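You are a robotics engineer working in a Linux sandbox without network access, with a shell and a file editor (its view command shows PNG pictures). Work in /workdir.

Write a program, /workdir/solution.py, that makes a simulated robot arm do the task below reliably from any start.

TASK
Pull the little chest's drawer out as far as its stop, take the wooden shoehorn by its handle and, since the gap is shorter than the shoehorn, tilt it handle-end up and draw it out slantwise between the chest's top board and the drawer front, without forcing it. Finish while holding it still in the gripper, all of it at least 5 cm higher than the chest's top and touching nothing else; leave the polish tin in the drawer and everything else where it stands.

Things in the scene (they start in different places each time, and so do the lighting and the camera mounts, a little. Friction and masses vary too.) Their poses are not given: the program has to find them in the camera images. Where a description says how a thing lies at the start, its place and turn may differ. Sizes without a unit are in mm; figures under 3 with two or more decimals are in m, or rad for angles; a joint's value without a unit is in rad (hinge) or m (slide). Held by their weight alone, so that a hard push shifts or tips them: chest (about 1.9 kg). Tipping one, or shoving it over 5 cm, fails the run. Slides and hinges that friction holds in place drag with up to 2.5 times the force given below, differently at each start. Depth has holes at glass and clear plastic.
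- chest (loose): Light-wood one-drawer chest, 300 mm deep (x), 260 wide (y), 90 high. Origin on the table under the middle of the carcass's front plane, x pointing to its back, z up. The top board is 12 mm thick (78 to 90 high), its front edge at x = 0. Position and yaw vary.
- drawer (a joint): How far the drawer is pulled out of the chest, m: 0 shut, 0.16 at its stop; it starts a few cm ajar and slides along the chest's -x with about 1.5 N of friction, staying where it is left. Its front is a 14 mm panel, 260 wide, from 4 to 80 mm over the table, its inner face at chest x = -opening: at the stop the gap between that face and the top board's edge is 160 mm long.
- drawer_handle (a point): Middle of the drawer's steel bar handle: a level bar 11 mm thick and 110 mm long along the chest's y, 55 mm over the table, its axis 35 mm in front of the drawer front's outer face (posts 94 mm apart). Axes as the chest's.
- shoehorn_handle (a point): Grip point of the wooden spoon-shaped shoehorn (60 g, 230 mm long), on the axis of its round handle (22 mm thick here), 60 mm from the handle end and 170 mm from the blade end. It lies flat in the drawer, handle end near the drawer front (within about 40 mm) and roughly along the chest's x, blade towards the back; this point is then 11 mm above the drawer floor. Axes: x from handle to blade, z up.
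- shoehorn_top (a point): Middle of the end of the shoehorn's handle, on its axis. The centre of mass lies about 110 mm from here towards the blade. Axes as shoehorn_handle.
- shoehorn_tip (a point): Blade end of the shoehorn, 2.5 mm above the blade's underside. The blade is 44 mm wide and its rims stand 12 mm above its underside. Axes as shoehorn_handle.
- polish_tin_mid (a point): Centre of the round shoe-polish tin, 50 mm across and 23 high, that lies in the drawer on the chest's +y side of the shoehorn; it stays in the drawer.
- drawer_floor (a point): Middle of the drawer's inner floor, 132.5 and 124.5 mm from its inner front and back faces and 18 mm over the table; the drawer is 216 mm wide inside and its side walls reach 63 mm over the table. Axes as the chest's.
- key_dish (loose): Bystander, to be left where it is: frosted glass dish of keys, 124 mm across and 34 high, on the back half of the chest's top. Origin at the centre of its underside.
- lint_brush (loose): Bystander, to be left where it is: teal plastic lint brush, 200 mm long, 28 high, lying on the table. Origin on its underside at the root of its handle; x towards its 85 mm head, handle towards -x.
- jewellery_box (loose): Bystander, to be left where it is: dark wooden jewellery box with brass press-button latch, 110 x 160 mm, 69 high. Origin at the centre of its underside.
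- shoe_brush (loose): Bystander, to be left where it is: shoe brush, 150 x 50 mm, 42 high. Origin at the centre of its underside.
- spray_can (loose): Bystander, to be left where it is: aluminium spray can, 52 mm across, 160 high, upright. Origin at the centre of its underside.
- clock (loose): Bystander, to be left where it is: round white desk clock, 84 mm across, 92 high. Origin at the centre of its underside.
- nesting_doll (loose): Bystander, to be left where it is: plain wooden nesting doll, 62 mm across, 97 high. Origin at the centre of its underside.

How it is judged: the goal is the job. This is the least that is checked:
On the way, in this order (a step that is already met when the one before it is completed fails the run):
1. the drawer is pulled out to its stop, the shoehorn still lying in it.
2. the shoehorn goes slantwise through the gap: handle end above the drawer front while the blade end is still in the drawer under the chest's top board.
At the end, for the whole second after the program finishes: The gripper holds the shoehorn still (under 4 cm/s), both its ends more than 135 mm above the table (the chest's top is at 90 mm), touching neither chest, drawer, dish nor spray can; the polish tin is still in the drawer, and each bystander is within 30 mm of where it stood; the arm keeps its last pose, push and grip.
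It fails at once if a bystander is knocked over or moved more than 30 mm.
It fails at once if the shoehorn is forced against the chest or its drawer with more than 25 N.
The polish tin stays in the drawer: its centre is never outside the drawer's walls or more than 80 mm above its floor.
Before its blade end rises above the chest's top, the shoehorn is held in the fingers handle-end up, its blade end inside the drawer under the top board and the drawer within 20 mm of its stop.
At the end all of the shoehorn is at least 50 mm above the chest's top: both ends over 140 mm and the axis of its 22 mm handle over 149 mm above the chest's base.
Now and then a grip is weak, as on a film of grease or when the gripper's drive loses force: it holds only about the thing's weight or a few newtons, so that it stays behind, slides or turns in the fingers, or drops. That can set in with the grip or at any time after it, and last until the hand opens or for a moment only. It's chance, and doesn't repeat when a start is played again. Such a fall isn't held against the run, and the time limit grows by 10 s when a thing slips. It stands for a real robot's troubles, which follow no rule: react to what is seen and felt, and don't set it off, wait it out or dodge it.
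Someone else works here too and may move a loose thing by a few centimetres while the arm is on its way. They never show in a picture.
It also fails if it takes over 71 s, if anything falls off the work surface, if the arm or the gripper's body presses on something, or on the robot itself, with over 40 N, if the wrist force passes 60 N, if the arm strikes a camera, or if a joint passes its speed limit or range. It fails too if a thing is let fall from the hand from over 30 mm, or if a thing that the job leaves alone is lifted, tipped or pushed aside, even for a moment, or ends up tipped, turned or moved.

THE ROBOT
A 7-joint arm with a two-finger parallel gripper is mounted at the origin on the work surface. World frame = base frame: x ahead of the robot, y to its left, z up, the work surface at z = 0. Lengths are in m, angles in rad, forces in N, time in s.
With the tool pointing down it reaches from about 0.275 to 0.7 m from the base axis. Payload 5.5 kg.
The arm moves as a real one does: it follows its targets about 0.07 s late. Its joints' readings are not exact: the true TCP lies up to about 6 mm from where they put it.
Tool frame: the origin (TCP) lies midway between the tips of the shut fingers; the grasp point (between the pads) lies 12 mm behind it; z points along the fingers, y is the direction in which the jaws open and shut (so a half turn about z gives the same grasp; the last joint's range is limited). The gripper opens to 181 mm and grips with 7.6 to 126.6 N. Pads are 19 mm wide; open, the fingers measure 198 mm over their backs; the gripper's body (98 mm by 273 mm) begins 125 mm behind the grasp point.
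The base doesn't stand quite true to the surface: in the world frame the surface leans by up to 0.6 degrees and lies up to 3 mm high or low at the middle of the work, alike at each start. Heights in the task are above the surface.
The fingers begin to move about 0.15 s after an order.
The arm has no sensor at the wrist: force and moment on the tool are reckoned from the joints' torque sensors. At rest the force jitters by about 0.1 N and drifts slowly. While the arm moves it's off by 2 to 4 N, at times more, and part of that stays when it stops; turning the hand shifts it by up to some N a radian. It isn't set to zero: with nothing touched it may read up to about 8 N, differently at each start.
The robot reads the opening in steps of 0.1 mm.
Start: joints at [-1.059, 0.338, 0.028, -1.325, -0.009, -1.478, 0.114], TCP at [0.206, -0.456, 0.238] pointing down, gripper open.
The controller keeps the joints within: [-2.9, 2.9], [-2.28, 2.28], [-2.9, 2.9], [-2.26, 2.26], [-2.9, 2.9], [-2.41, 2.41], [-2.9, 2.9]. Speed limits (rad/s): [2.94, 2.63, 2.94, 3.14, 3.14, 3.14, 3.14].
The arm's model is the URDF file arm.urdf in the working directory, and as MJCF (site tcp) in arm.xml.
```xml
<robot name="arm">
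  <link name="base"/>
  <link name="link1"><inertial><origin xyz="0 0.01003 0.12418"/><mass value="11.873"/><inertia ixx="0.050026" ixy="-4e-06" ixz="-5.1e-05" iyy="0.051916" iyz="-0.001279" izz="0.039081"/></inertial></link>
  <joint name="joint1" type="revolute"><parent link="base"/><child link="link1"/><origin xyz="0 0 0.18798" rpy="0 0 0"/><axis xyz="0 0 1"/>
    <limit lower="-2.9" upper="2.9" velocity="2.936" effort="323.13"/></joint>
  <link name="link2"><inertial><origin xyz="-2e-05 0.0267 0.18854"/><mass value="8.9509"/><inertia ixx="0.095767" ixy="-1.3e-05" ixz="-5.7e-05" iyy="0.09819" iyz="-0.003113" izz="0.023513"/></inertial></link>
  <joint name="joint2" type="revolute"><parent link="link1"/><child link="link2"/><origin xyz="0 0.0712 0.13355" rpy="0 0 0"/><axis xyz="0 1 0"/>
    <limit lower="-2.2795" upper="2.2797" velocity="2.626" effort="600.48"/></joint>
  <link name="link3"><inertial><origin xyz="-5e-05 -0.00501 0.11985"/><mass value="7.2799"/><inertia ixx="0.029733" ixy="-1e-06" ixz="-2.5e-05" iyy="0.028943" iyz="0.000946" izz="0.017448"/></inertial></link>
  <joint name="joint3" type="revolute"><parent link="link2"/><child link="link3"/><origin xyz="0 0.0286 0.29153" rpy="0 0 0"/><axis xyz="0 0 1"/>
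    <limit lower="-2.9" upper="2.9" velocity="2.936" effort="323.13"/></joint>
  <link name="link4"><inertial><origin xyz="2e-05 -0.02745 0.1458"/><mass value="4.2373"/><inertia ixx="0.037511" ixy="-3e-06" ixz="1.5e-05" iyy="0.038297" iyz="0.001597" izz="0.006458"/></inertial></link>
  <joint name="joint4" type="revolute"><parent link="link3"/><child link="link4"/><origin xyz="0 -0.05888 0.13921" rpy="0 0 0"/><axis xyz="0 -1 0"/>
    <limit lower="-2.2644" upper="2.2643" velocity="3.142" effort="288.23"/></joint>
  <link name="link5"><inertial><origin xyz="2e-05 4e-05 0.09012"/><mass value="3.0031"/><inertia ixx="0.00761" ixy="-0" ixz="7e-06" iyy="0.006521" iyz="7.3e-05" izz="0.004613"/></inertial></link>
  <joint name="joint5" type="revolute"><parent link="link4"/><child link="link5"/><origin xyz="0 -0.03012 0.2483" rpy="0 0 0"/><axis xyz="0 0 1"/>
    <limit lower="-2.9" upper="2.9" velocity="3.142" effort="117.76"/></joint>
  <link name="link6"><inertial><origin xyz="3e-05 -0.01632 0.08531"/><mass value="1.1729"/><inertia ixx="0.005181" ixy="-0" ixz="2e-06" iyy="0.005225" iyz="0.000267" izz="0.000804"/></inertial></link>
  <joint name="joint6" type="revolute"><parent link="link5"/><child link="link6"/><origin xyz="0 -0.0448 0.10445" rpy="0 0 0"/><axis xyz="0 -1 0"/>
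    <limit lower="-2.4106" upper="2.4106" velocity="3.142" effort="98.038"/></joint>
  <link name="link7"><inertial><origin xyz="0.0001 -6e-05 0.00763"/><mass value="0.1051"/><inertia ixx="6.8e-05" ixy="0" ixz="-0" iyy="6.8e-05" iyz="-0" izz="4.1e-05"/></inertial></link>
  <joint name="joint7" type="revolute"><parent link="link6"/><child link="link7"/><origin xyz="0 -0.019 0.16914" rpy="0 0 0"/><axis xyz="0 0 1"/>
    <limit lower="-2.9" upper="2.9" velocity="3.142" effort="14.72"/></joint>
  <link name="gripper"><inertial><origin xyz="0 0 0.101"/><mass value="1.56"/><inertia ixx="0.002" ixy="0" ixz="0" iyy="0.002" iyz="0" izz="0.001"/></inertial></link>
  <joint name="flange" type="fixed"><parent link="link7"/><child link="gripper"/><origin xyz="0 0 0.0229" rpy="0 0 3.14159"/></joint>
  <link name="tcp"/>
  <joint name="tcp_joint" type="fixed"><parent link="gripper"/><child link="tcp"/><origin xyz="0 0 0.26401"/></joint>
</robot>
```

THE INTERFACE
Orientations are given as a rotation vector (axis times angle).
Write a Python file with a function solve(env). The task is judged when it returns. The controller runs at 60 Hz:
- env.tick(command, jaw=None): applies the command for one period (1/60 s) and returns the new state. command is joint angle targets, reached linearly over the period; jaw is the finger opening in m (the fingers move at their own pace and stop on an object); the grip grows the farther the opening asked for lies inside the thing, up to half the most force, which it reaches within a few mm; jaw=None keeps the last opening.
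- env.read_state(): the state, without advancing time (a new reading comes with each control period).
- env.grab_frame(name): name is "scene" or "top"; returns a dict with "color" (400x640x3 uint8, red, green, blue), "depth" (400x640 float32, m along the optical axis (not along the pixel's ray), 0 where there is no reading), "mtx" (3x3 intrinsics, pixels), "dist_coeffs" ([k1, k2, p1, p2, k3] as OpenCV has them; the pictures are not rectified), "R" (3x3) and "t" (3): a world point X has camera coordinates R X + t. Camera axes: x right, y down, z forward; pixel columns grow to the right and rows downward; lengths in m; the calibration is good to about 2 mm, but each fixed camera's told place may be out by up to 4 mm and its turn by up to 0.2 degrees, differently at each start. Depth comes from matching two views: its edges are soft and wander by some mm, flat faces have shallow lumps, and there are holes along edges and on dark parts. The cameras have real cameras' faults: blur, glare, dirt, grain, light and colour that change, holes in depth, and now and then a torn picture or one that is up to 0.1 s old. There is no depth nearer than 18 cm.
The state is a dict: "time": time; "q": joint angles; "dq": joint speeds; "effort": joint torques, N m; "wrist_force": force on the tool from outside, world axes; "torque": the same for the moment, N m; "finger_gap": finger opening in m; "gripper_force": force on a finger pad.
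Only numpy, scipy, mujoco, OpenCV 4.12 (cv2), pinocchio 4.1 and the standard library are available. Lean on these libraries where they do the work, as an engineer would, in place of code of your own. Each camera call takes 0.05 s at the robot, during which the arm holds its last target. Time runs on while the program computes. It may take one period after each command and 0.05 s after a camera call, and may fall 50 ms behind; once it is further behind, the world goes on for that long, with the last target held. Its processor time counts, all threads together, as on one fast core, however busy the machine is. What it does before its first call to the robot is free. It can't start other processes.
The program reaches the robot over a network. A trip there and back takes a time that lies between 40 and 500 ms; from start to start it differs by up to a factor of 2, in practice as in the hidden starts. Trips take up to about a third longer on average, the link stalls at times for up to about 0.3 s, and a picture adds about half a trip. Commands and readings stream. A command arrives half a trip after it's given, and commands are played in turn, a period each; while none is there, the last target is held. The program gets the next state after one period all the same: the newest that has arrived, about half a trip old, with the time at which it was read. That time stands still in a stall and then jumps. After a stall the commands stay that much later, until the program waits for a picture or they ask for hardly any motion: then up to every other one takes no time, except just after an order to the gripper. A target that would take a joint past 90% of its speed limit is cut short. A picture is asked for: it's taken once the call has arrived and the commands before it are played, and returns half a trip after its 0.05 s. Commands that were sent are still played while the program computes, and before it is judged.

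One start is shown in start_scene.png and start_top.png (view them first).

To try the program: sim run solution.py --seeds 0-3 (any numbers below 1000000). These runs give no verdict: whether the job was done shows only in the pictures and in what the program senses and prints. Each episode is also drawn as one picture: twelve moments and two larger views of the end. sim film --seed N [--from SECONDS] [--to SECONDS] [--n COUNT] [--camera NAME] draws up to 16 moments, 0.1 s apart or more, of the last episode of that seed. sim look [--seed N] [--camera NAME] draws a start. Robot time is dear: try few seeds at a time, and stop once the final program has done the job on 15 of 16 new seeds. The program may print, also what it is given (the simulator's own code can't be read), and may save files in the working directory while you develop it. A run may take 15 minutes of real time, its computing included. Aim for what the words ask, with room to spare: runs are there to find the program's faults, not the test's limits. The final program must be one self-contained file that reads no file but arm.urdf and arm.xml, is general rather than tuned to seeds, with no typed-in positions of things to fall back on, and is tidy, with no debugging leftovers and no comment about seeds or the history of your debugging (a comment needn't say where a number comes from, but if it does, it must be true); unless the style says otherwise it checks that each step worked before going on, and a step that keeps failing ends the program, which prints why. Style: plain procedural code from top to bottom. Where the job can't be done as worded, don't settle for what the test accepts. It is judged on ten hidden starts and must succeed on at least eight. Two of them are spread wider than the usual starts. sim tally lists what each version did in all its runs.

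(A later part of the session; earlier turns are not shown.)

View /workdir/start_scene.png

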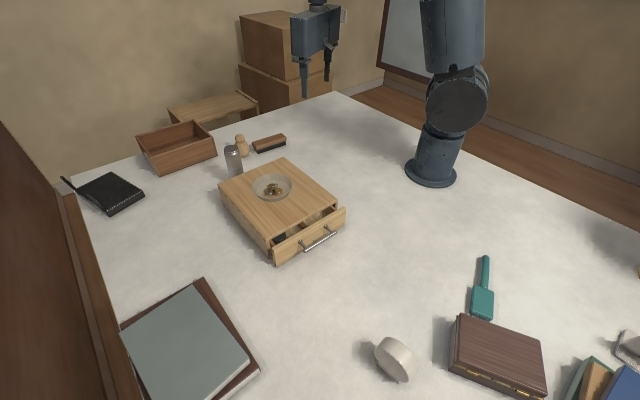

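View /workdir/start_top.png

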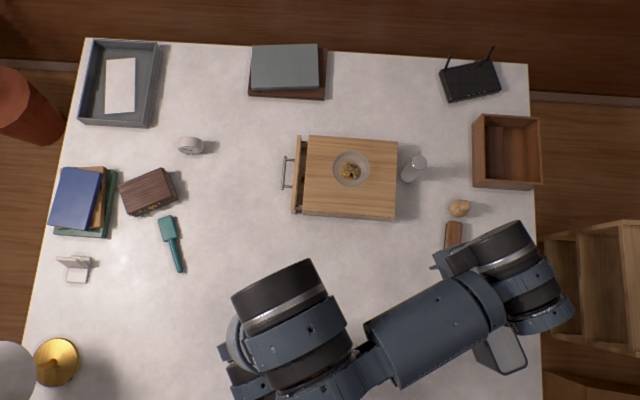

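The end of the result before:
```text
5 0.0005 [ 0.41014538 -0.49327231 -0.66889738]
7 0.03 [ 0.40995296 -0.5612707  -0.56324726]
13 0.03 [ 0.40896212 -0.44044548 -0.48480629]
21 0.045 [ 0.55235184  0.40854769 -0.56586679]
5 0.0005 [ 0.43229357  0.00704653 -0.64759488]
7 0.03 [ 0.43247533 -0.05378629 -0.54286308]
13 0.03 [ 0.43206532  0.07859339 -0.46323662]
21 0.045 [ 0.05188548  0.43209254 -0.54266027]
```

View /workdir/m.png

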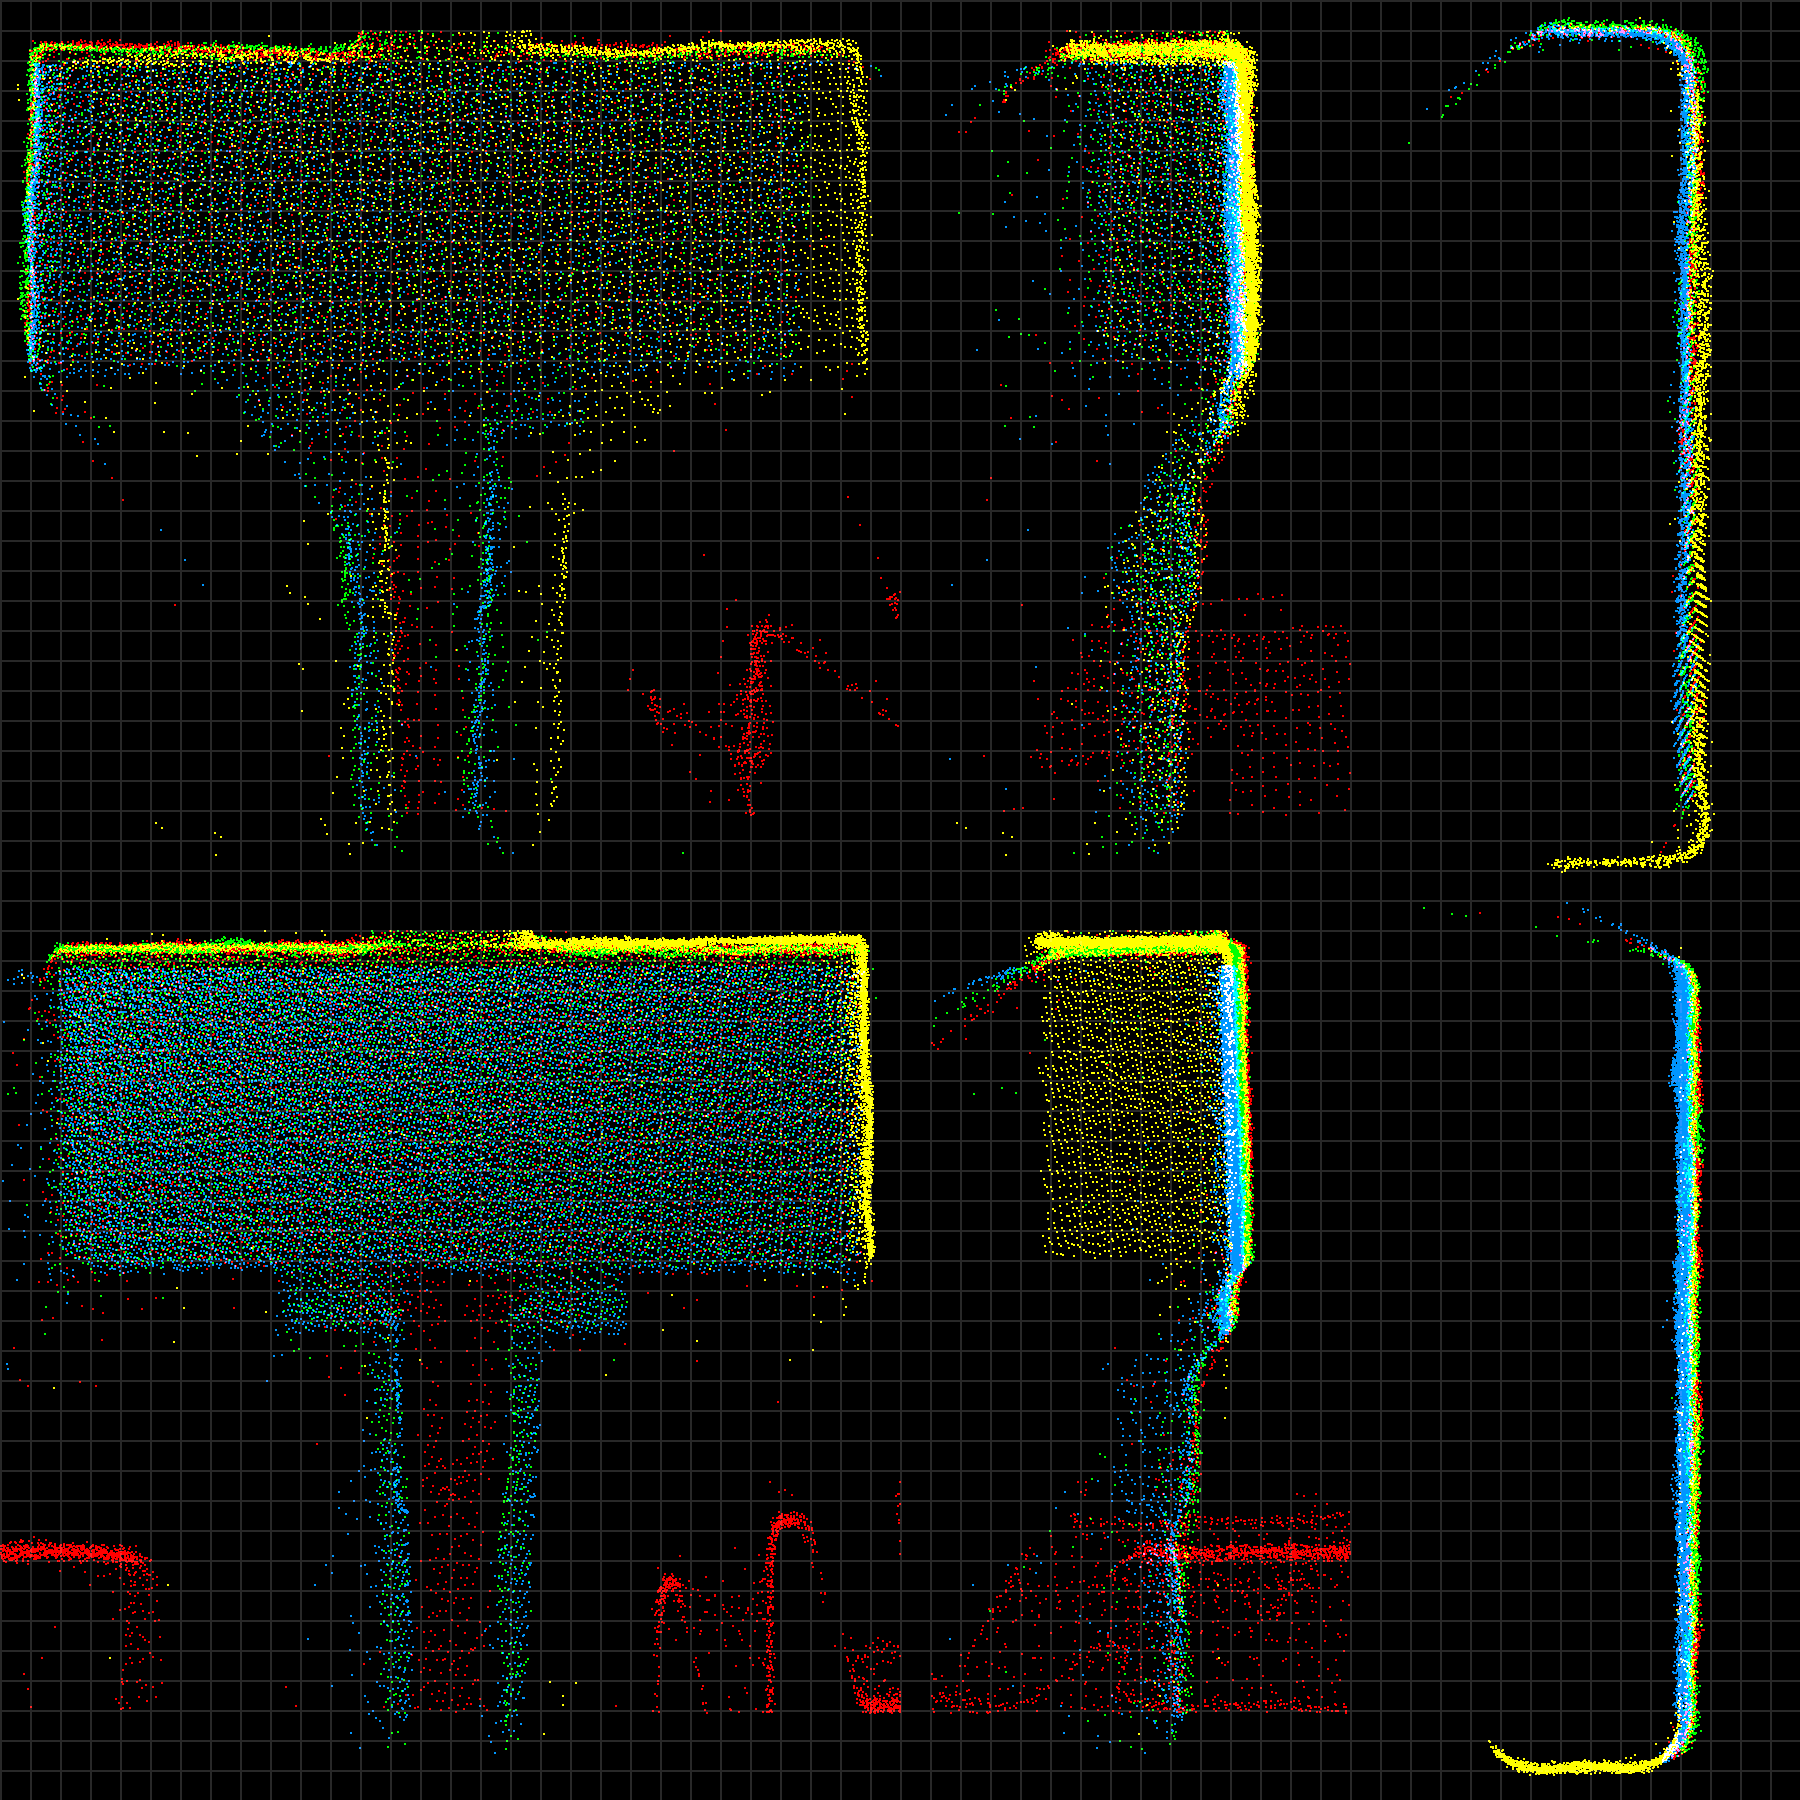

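```bash
cd /workdir; cat > solution.py <<'E'
"""Open the chest's drawer and draw the shoehorn out of it slantwise.

Positions are in the scene camera's view of the world, levelled so that the table
is z = 0.  `arm.offset` takes them to the arm's own readings; it is measured from
pictures of the fingers and from a touch of the table.
A chest is (x, y, yaw, opening).  Lengths are in m, angles in rad, forces in N.
"""
from types import SimpleNamespace

import cv2
import mujoco
import numpy as np
from scipy import ndimage
from scipy.optimize import least_squares
from scipy.spatial import cKDTree
from scipy.spatial.transform import Rotation, Slerp

RATE = 60
UP = np.array([0.0, 0.0, 1.0])

# The chest, in its own frame.  Boxes are (low corner, high corner); the drawer's are for opening 0.
CHEST_TOP = 0.090
CHEST_DEPTH = 0.300
FLOOR = 0.018
STOP = 0.160
BAR_X, BAR_Z, BAR_THICK = -0.049, 0.055, 0.011
CARCASS = np.array([[[0, -0.130, 0], [CHEST_DEPTH, 0.130, CHEST_TOP]]])
DRAWER = np.array([
    [[-0.014, -0.130, 0.004], [0, 0.130, 0.080]],        # front
    [[0, -0.116, 0.012], [0.257, -0.108, 0.063]],        # walls
    [[0, 0.108, 0.012], [0.257, 0.116, 0.063]],
    [[0, -0.116, 0.012], [0.257, 0.116, FLOOR]],         # floor
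    [[-0.054, -0.055, 0.050], [-0.044, 0.055, 0.060]],   # bar
])

# The shoehorn.
HORN_LENGTH = 0.230
HANDLE_LENGTH = 0.120
HANDLE_RADIUS = 0.011
GRIP_FROM_END = 0.060

MODEL = mujoco.MjModel.from_xml_path("arm.xml")
DATA = mujoco.MjData(MODEL)
arm = SimpleNamespace(env=None, target=None, state=None, offset=np.zeros(3))
pixel_rays = {}


# ---------------------------------------------------------------- geometry

def about_z(angle):
    c, s = np.cos(angle), np.sin(angle)
    return np.array([[c, -s, 0], [s, c, 0], [0, 0, 1.0]])


def to_chest(points, chest):
    return (points - [chest[0], chest[1], 0]) @ about_z(chest[2])


def from_chest(points, chest):
    return np.asarray(points) @ about_z(chest[2]).T + [chest[0], chest[1], 0]


def forward(q):
    DATA.qpos[:] = q
    mujoco.mj_kinematics(MODEL, DATA)
    return DATA.site_xpos[0] - arm.offset, DATA.site_xmat[0].reshape(3, 3).copy()


# ---------------------------------------------------------------- seeing

def grab_points(camera):
    """One depth picture as points over the work area, and the camera's place.

    The depth is rescaled so that the table comes out at z = 0.
    """
    frame = arm.env.grab_frame(camera)
    depth = frame["depth"]
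    if camera not in pixel_rays:
        pixels = np.indices(depth.shape)[::-1].reshape(2, -1).T.astype(np.float32)
        rays = cv2.undistortPoints(pixels[:, None], frame["mtx"], frame["dist_coeffs"])[:, 0]
        pixel_rays[camera] = np.c_[rays, np.ones(len(rays))] @ frame["R"]
    eye = -frame["R"].T @ frame["t"]
    points = eye + pixel_rays[camera] * depth.reshape(-1, 1)
    x, y, z = points.T
    points = points[(x > 0.1) & (x < 0.9) & (abs(y) < 0.65) & (z > -0.04) & (z < 0.45)]

    table = points[::11]
    table = table[(table[:, 2] < 0.03) & (table[:, 0] < 0.75) & (abs(table[:, 1]) < 0.5)]
    terms = np.c_[table[:, :2], np.ones(len(table))]
    plane = np.median(table[:, 2]) * UP
    for tolerance in (0.012, 0.007, 0.005):
        near = abs(table[:, 2] - terms @ plane) < tolerance
        plane = np.linalg.lstsq(terms[near], table[near, 2], rcond=None)[0]
    rays = points - eye
    table_height = (eye[:2] - rays[:, :2] * eye[2] / rays[:, 2:]) @ plane[:2] + plane[2]
    return eye + rays * (eye[2] / (eye[2] - table_height))[:, None], eye


def chest_distance(points, eye, chest):
    """Distance of each point from the nearest face of the chest that is turned to the camera."""
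    boxes = np.concatenate([CARCASS, DRAWER - [chest[3], 0, 0]])
    low, high = boxes[:, 0, :, None], boxes[:, 1, :, None]
    local = to_chest(points, chest).T
    facing = np.where(to_chest(eye, chest)[:, None] > (low + high) / 2, high, low)
    outside = (local - np.clip(local, low, high)) ** 2
    squared = outside.sum(1, keepdims=True) - outside + (local - facing) ** 2
    return np.sqrt(np.maximum(squared.min((0, 1)), 0))


def chest_points(points, chest, margin, count):
    """About `count` points from the chest's outline and its drawer."""
    x, y, z = to_chest(points, chest).T
    around = (x > BAR_X - chest[3] - margin) & (x < CHEST_DEPTH + margin) & (abs(y) < 0.13 + margin)
    middle = (x > margin) & (x < CHEST_DEPTH - margin) & (abs(y) < 0.13 - margin)
    chosen = points[around & ~middle & (z > 0.024) & (z < CHEST_TOP + 0.008)]
    return chosen[np.random.default_rng(0).permutation(len(chosen))[:count]]


def refine_chest(points, eye, chest, margin, scale, count):
    chosen = chest_points(points, chest, margin, count)
    return least_squares(lambda c: chest_distance(chosen, eye, c), chest, loss="cauchy", f_scale=scale,
                         x_scale=[1, 1, 5, 1], max_nfev=15, xtol=1e-4, ftol=1e-3).x


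def fit_chest(points, eye, guess):
    """The chest that best explains the points, allowing for a shift of several cm from the guess."""
    points = points[(points[:, 2] > 0.024) & (points[:, 2] < CHEST_TOP + 0.008)]
    sample = chest_points(points, guess, 0.07, 1000)

    def support(chest):
        return np.exp(-(chest_distance(sample, eye, chest) / 0.005) ** 2).sum()

    shifted = refine_chest(points, eye, guess, 0.06, 0.012, 600)
    trials = [np.r_[c[:3], opening] for c in (guess, shifted) for opening in np.arange(0, STOP + 0.005, 0.008)]
    chest = refine_chest(points, eye, max(trials, key=support), 0.03, 0.005, 800)
    chest = refine_chest(points, eye, chest, 0.015, 0.003, 2000)
    explained = np.mean(chest_distance(chest_points(points, chest, 0.03, 1000), eye, chest) < 0.006)
    return chest, explained


def spot_chest(points, eye):
    """A rough chest from the overhead view: the largest patch at the height of its top."""
    cell, corner = 0.005, np.array([0.05, -0.7])
    cells = ((points[abs(points[:, 2] - CHEST_TOP) < 0.008, :2] - corner) / cell).astype(int)
    grid = np.zeros((180, 280), bool)
    grid[tuple(cells.T)] = True
    grid = ndimage.binary_fill_holes(ndimage.binary_closing(grid, np.ones((2, 2))))
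    labels, count = ndimage.label(ndimage.binary_opening(grid, np.ones((7, 7))))
    if count == 0:
        return None
    patch = np.argwhere(labels == 1 + np.argmax(np.bincount(labels.ravel())[1:]))
    middle, _, degrees = cv2.minAreaRect(((patch + 0.5) * cell + corner).astype(np.float32))
    near = np.linalg.norm(points[:, :2] - middle, axis=1) < 0.3
    below_top = points[near & (points[:, 2] > 0.03) & (points[:, 2] < CHEST_TOP - 0.006)]
    best_support, best = 0, None
    for yaw in np.radians(degrees) + np.arange(4) * np.pi / 2:
        origin = middle - about_z(yaw)[:2, 0] * CHEST_DEPTH / 2
        ahead = below_top[to_chest(below_top, [*origin, yaw])[:, 0] < -0.012]
        for opening in np.arange(0, 0.1, 0.01):
            chest = np.array([*origin, yaw, opening])
            support = np.sum(chest_distance(ahead, eye, chest) < 0.007)
            if support > best_support:
                best_support, best = support, chest
    return best


def finger_distance(local, gap):
    """Signed distance from the two tapered fingers, for points in the tool frame."""
    up = -local[:, 2]
    half_width = 0.0085 + 0.075 * up
    half_thick = 0.004 + 0.0175 * up
    middle = gap / 2 + 0.004 + 0.0375 * up
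    beyond = np.c_[abs(local[:, 0]) - half_width, abs(abs(local[:, 1]) - middle) - half_thick, -up]
    return np.linalg.norm(np.maximum(beyond, 0), axis=1) + np.minimum(beyond.max(1), 0)
E
cat > t1.py <<'E'
import pickle,glob,time,numpy as np
from types import SimpleNamespace as N
import solution as S
from solution import *
np.set_printoptions(precision=4,suppress=True,linewidth=200)
def pts(f):
    S.arm.env=N(grab_frame=lambda n:f); return grab_points(f['name'])
if __name__=='__main__':
  rng=np.random.default_rng(0)
  for fn in sorted(glob.glob('data/*.pkl')):
    S.pixel_rays.clear(); d=pickle.load(open(fn,'rb')); fr=d[1] if 'exp' in fn else d; print(fn)
    c=spot_chest(*pts(fr[0])); print('spot',c)
    for f in fr:
        if f['name']=='top' and f.get('tag','') not in('','park'): continue
        P,e=pts(f)
        if f.get('tag')=='stop': c[3]=.16
        t=time.time(); c1,q=fit_chest(P,e,c); t=time.time()-t
        bad=0
        if f['name']=='scene':
            c=c1
            for k in range(6):
                a=rng.uniform(0,6.3); c2,q2=fit_chest(P,e,c+[.05*np.cos(a),.05*np.sin(a),rng.uniform(-.15,.15),0]); 
                if abs(c2-c)[[0,1,3]].max()>.003: bad+=1; print('   bad',c2,q2)
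        print(f['name'].ljust(5),f.get('tag','').ljust(5),c1,'%.2f %.3f'%(q,t),bad)
E
OMP_NUM_THREADS=1 python3 t1.py
```

```text
data/exp_4743.pkl
spot [ 0.4741 -0.14    4.588   0.04  ]
top         [ 0.4746 -0.1384  4.5936  0.0373] 0.78 0.103 0
scene       [ 0.4683 -0.1352  4.5934  0.0354] 0.84 0.102 0
   bad [ 0.4752 -0.0866  4.5899  0.0159] 0.826
scene high  [ 0.4694 -0.1353  4.5886  0.0357] 0.85 0.061 1
scene high  [ 0.469  -0.1349  4.595   0.0354] 0.86 0.062 0
   bad [ 0.5405 -0.1542  4.2706  0.0142] 0.516
   bad [ 0.4736 -0.0863  4.5947  0.1034] 0.806
   bad [ 0.4736 -0.0863  4.5948  0.1034] 0.797
scene up    [ 0.4693 -0.1339  4.5848  0.0353] 0.86 0.057 3
   bad [ 0.4734 -0.0865  4.5966  0.0182] 0.818
scene hover [ 0.4684 -0.1348  4.5931  0.0352] 0.86 0.067 1
   bad [ 0.4737 -0.0864  4.597   0.0183] 0.824
   bad [ 0.4738 -0.0864  4.5967  0.0182] 0.811
scene hover [ 0.4686 -0.1336  4.5931  0.034 ] 0.87 0.066 2
scene hover [ 0.4702 -0.1335  4.5908  0.0341] 0.84 0.060 0
   bad [ 0.4835 -0.1358  4.59    0.0351] 0.741
   bad [ 0.4752 -0.0859  4.5896  0.0128] 0.774
scene desc  [ 0.4699 -0.1335  4.5853  0.0349] 0.82 0.064 2
scene stop  [ 0.4699 -0.1308  4.5865  0.1612] 0.73 0.067 0
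scene out   [ 0.4698 -0.1313  4.5931  0.1607] 0.78 0.067 0
scene park  [ 0.47   -0.1325  4.5902  0.1618] 0.79 0.061 0
top   park  [ 0.4769 -0.1352  4.5839  0.1614] 0.71 0.070 0
scene park  [ 0.4697 -0.1333  4.5887  0.1624] 0.79 0.061 0
top   park  [ 0.4761 -0.1362  4.5809  0.1624] 0.72 0.083 0
   bad [ 0.4722 -0.1173  4.5859  0.1466] 0.8
scene over  [ 0.4703 -0.1328  4.5874  0.1624] 0.80 0.066 1
   bad [ 0.4721 -0.1157  4.587   0.1454] 0.771
scene over  [ 0.4702 -0.132   4.5878  0.1617] 0.77 0.070 1
data/exp_6547.pkl
spot [0.5933 0.1344 5.0929 0.03  ]
top         [0.5958 0.138  5.0933 0.0276] 0.78 0.070 0
   bad [0.5888 0.1611 5.1059 0.0257] 0.84
scene       [0.6033 0.1255 5.1084 0.0298] 0.93 0.074 1
scene high  [0.6033 0.1255 5.1066 0.0292] 0.94 0.067 0
scene high  [0.6033 0.1255 5.1071 0.0301] 0.93 0.068 0
scene up    [0.6035 0.1254 5.1055 0.0298] 0.95 0.059 0
scene hover [0.6036 0.1254 5.1052 0.0299] 0.95 0.078 0
   bad [0.5888 0.1612 5.106  0.0258] 0.84
scene hover [0.6035 0.1257 5.1055 0.0297] 0.95 0.071 1
scene hover [0.6034 0.1259 5.1051 0.0294] 0.94 0.070 0
   bad [0.6166 0.1299 5.1047 0.0317] 0.78
scene desc  [0.6034 0.1248 5.1069 0.0318] 0.93 0.070 1
scene stop  [0.5983 0.137  5.1112 0.1646] 0.77 0.066 0
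scene out   [0.5982 0.1369 5.1103 0.1653] 0.79 0.071 0
scene park  [0.5979 0.1375 5.1112 0.1646] 0.82 0.068 0
top   park  [0.5901 0.1507 5.0988 0.1588] 0.67 0.069 0
scene park  [0.5982 0.1374 5.1089 0.1645] 0.83 0.079 0
top   park  [0.5906 0.15   5.0901 0.1592] 0.67 0.073 0
scene over  [0.5979 0.1376 5.11   0.1636] 0.83 0.078 0
scene over  [0.5976 0.1387 5.1106 0.1627] 0.79 0.073 0
data/start_1799217644567.pkl
spot [ 0.4741 -0.14    4.588   0.04  ]
top         [ 0.4746 -0.1384  4.5936  0.0373] 0.78 0.071 0
   bad [ 0.4738 -0.0866  4.5959  0.0173] 0.789
   bad [ 0.4738 -0.0867  4.5955  0.017 ] 0.794
scene       [ 0.4683 -0.1347  4.5939  0.035 ] 0.85 0.069 2
top         [ 0.4746 -0.1407  4.5952  0.0285] 0.76 0.077 0
scene       [ 0.4681 -0.1352  4.5938  0.0356] 0.84 0.068 0
top         [ 0.4757 -0.1396  4.5874  0.0388] 0.80 0.069 0
scene       [ 0.4687 -0.1348  4.5956  0.0353] 0.84 0.065 0
data/start_1799217644851.pkl
spot [0.4777 0.1297 4.6868 0.03  ]
top         [0.4838 0.1316 4.6704 0.0221] 0.81 0.064 0
scene       [0.4755 0.1285 4.6717 0.0287] 0.91 0.067 0
top         [0.4847 0.1315 4.6632 0.0237] 0.76 0.068 0
scene       [0.4753 0.1285 4.674  0.029 ] 0.91 0.086 0
top         [0.4833 0.1319 4.6687 0.0219] 0.80 0.071 0
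   bad [0.4772 0.1701 4.6706 0.0211] 0.839
   bad [0.4772 0.1701 4.6706 0.0217] 0.832
   bad [0.4775 0.1701 4.6693 0.0213] 0.83
   bad [0.477  0.1701 4.6717 0.0208] 0.84
scene       [0.4752 0.1286 4.6727 0.0285] 0.91 0.070 4
data/start_1799217644884.pkl
spot [0.5933 0.1344 5.0929 0.03  ]
top         [0.5958 0.138  5.0933 0.0276] 0.78 0.072 0
scene       [0.6037 0.1257 5.1039 0.0299] 0.94 0.082 0
top         [0.596  0.138  5.092  0.0287] 0.76 0.077 0
scene       [0.6032 0.1257 5.1052 0.0292] 0.93 0.094 0
top         [0.5938 0.1407 5.0974 0.025 ] 0.75 0.117 0
   bad [0.6166 0.1304 5.104  0.0298] 0.803
scene       [0.6037 0.1251 5.1052 0.03  ] 0.94 0.083 1
data/start_1799217645273.pkl
spot [0.4575 0.1425 4.7124 0.02  ]
top         [0.464  0.1445 4.7006 0.019 ] 0.78 0.072 0
   bad [0.4606 0.1724 4.7063 0.0227] 0.821
scene       [0.4602 0.1364 4.7072 0.0236] 0.91 0.071 1
top         [0.4606 0.1437 4.7106 0.0204] 0.78 0.077 0
   bad [0.4612 0.1736 4.7058 0.0213] 0.801
scene       [0.4608 0.1375 4.7074 0.0235] 0.92 0.058 1
top         [0.4628 0.146  4.7035 0.017 ] 0.79 0.093 0
   bad [0.4613 0.1732 4.7043 0.0216] 0.81
   bad [0.4613 0.1731 4.7039 0.0216] 0.813
scene       [0.4608 0.1371 4.7048 0.0232] 0.91 0.076 2
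```

```bash
cd /workdir; cat > t2.py <<'E'
from t1 import *
rows=[]
for fn,g in (('data/exp_4743.pkl',[0.47,-0.1325,4.5902,0.1618]),('data/exp_6547.pkl',[0.5979,0.1375,5.1112,0.1646])):
    S.pixel_rays.clear(); fr=pickle.load(open(fn,'rb'))[1]
    img=np.zeros((960,2000,3),np.uint8)
    for ids,col in (((15,17),(0,255,0)),((16,18),(0,0,255))):
      for i in ids:
        P,e=pts(fr[i]); c,_=fit_chest(P,e,np.array(g)); L=to_chest(P,c)*1000
        L=L[(abs(L[:,1])<150)&(L[:,0]>-230)&(L[:,0]<320)&(L[:,2]<100)]
        def put(k,a,b,u0,v0,s): img[(v0-s*L[k,b]).astype(int).clip(0,959),(u0+s*L[k,a]).astype(int).clip(0,1999)]=col
        if i%2: put((L[:,2]>26)&(L[:,2]<84),0,1,470,320,2)
        put((L[:,0]>10)&(L[:,0]<290),1,2,1550,310,3); put((L[:,0]>-150)&(L[:,0]<-10),1,2,1550,630,3); put(abs(L[:,1])<100,0,2,700,940,3)
    for lo,hi in np.concatenate([CARCASS,DRAWER-[c[3],0,0]])*1000:
        for a,b,u0,v0,s in ((0,1,470,320,2),(1,2,1550,310 if lo[0]>=0 else 630,3),(0,2,700,940,3)):
            cv2.rectangle(img,(int(u0+s*lo[a]),int(v0-s*lo[b])),(int(u0+s*hi[a]),int(v0-s*hi[b])),(255,200,200))
    rows.append(img)
cv2.imwrite('m.png',np.vstack(rows))
E
python3 t2.py
```

View /workdir/m.png

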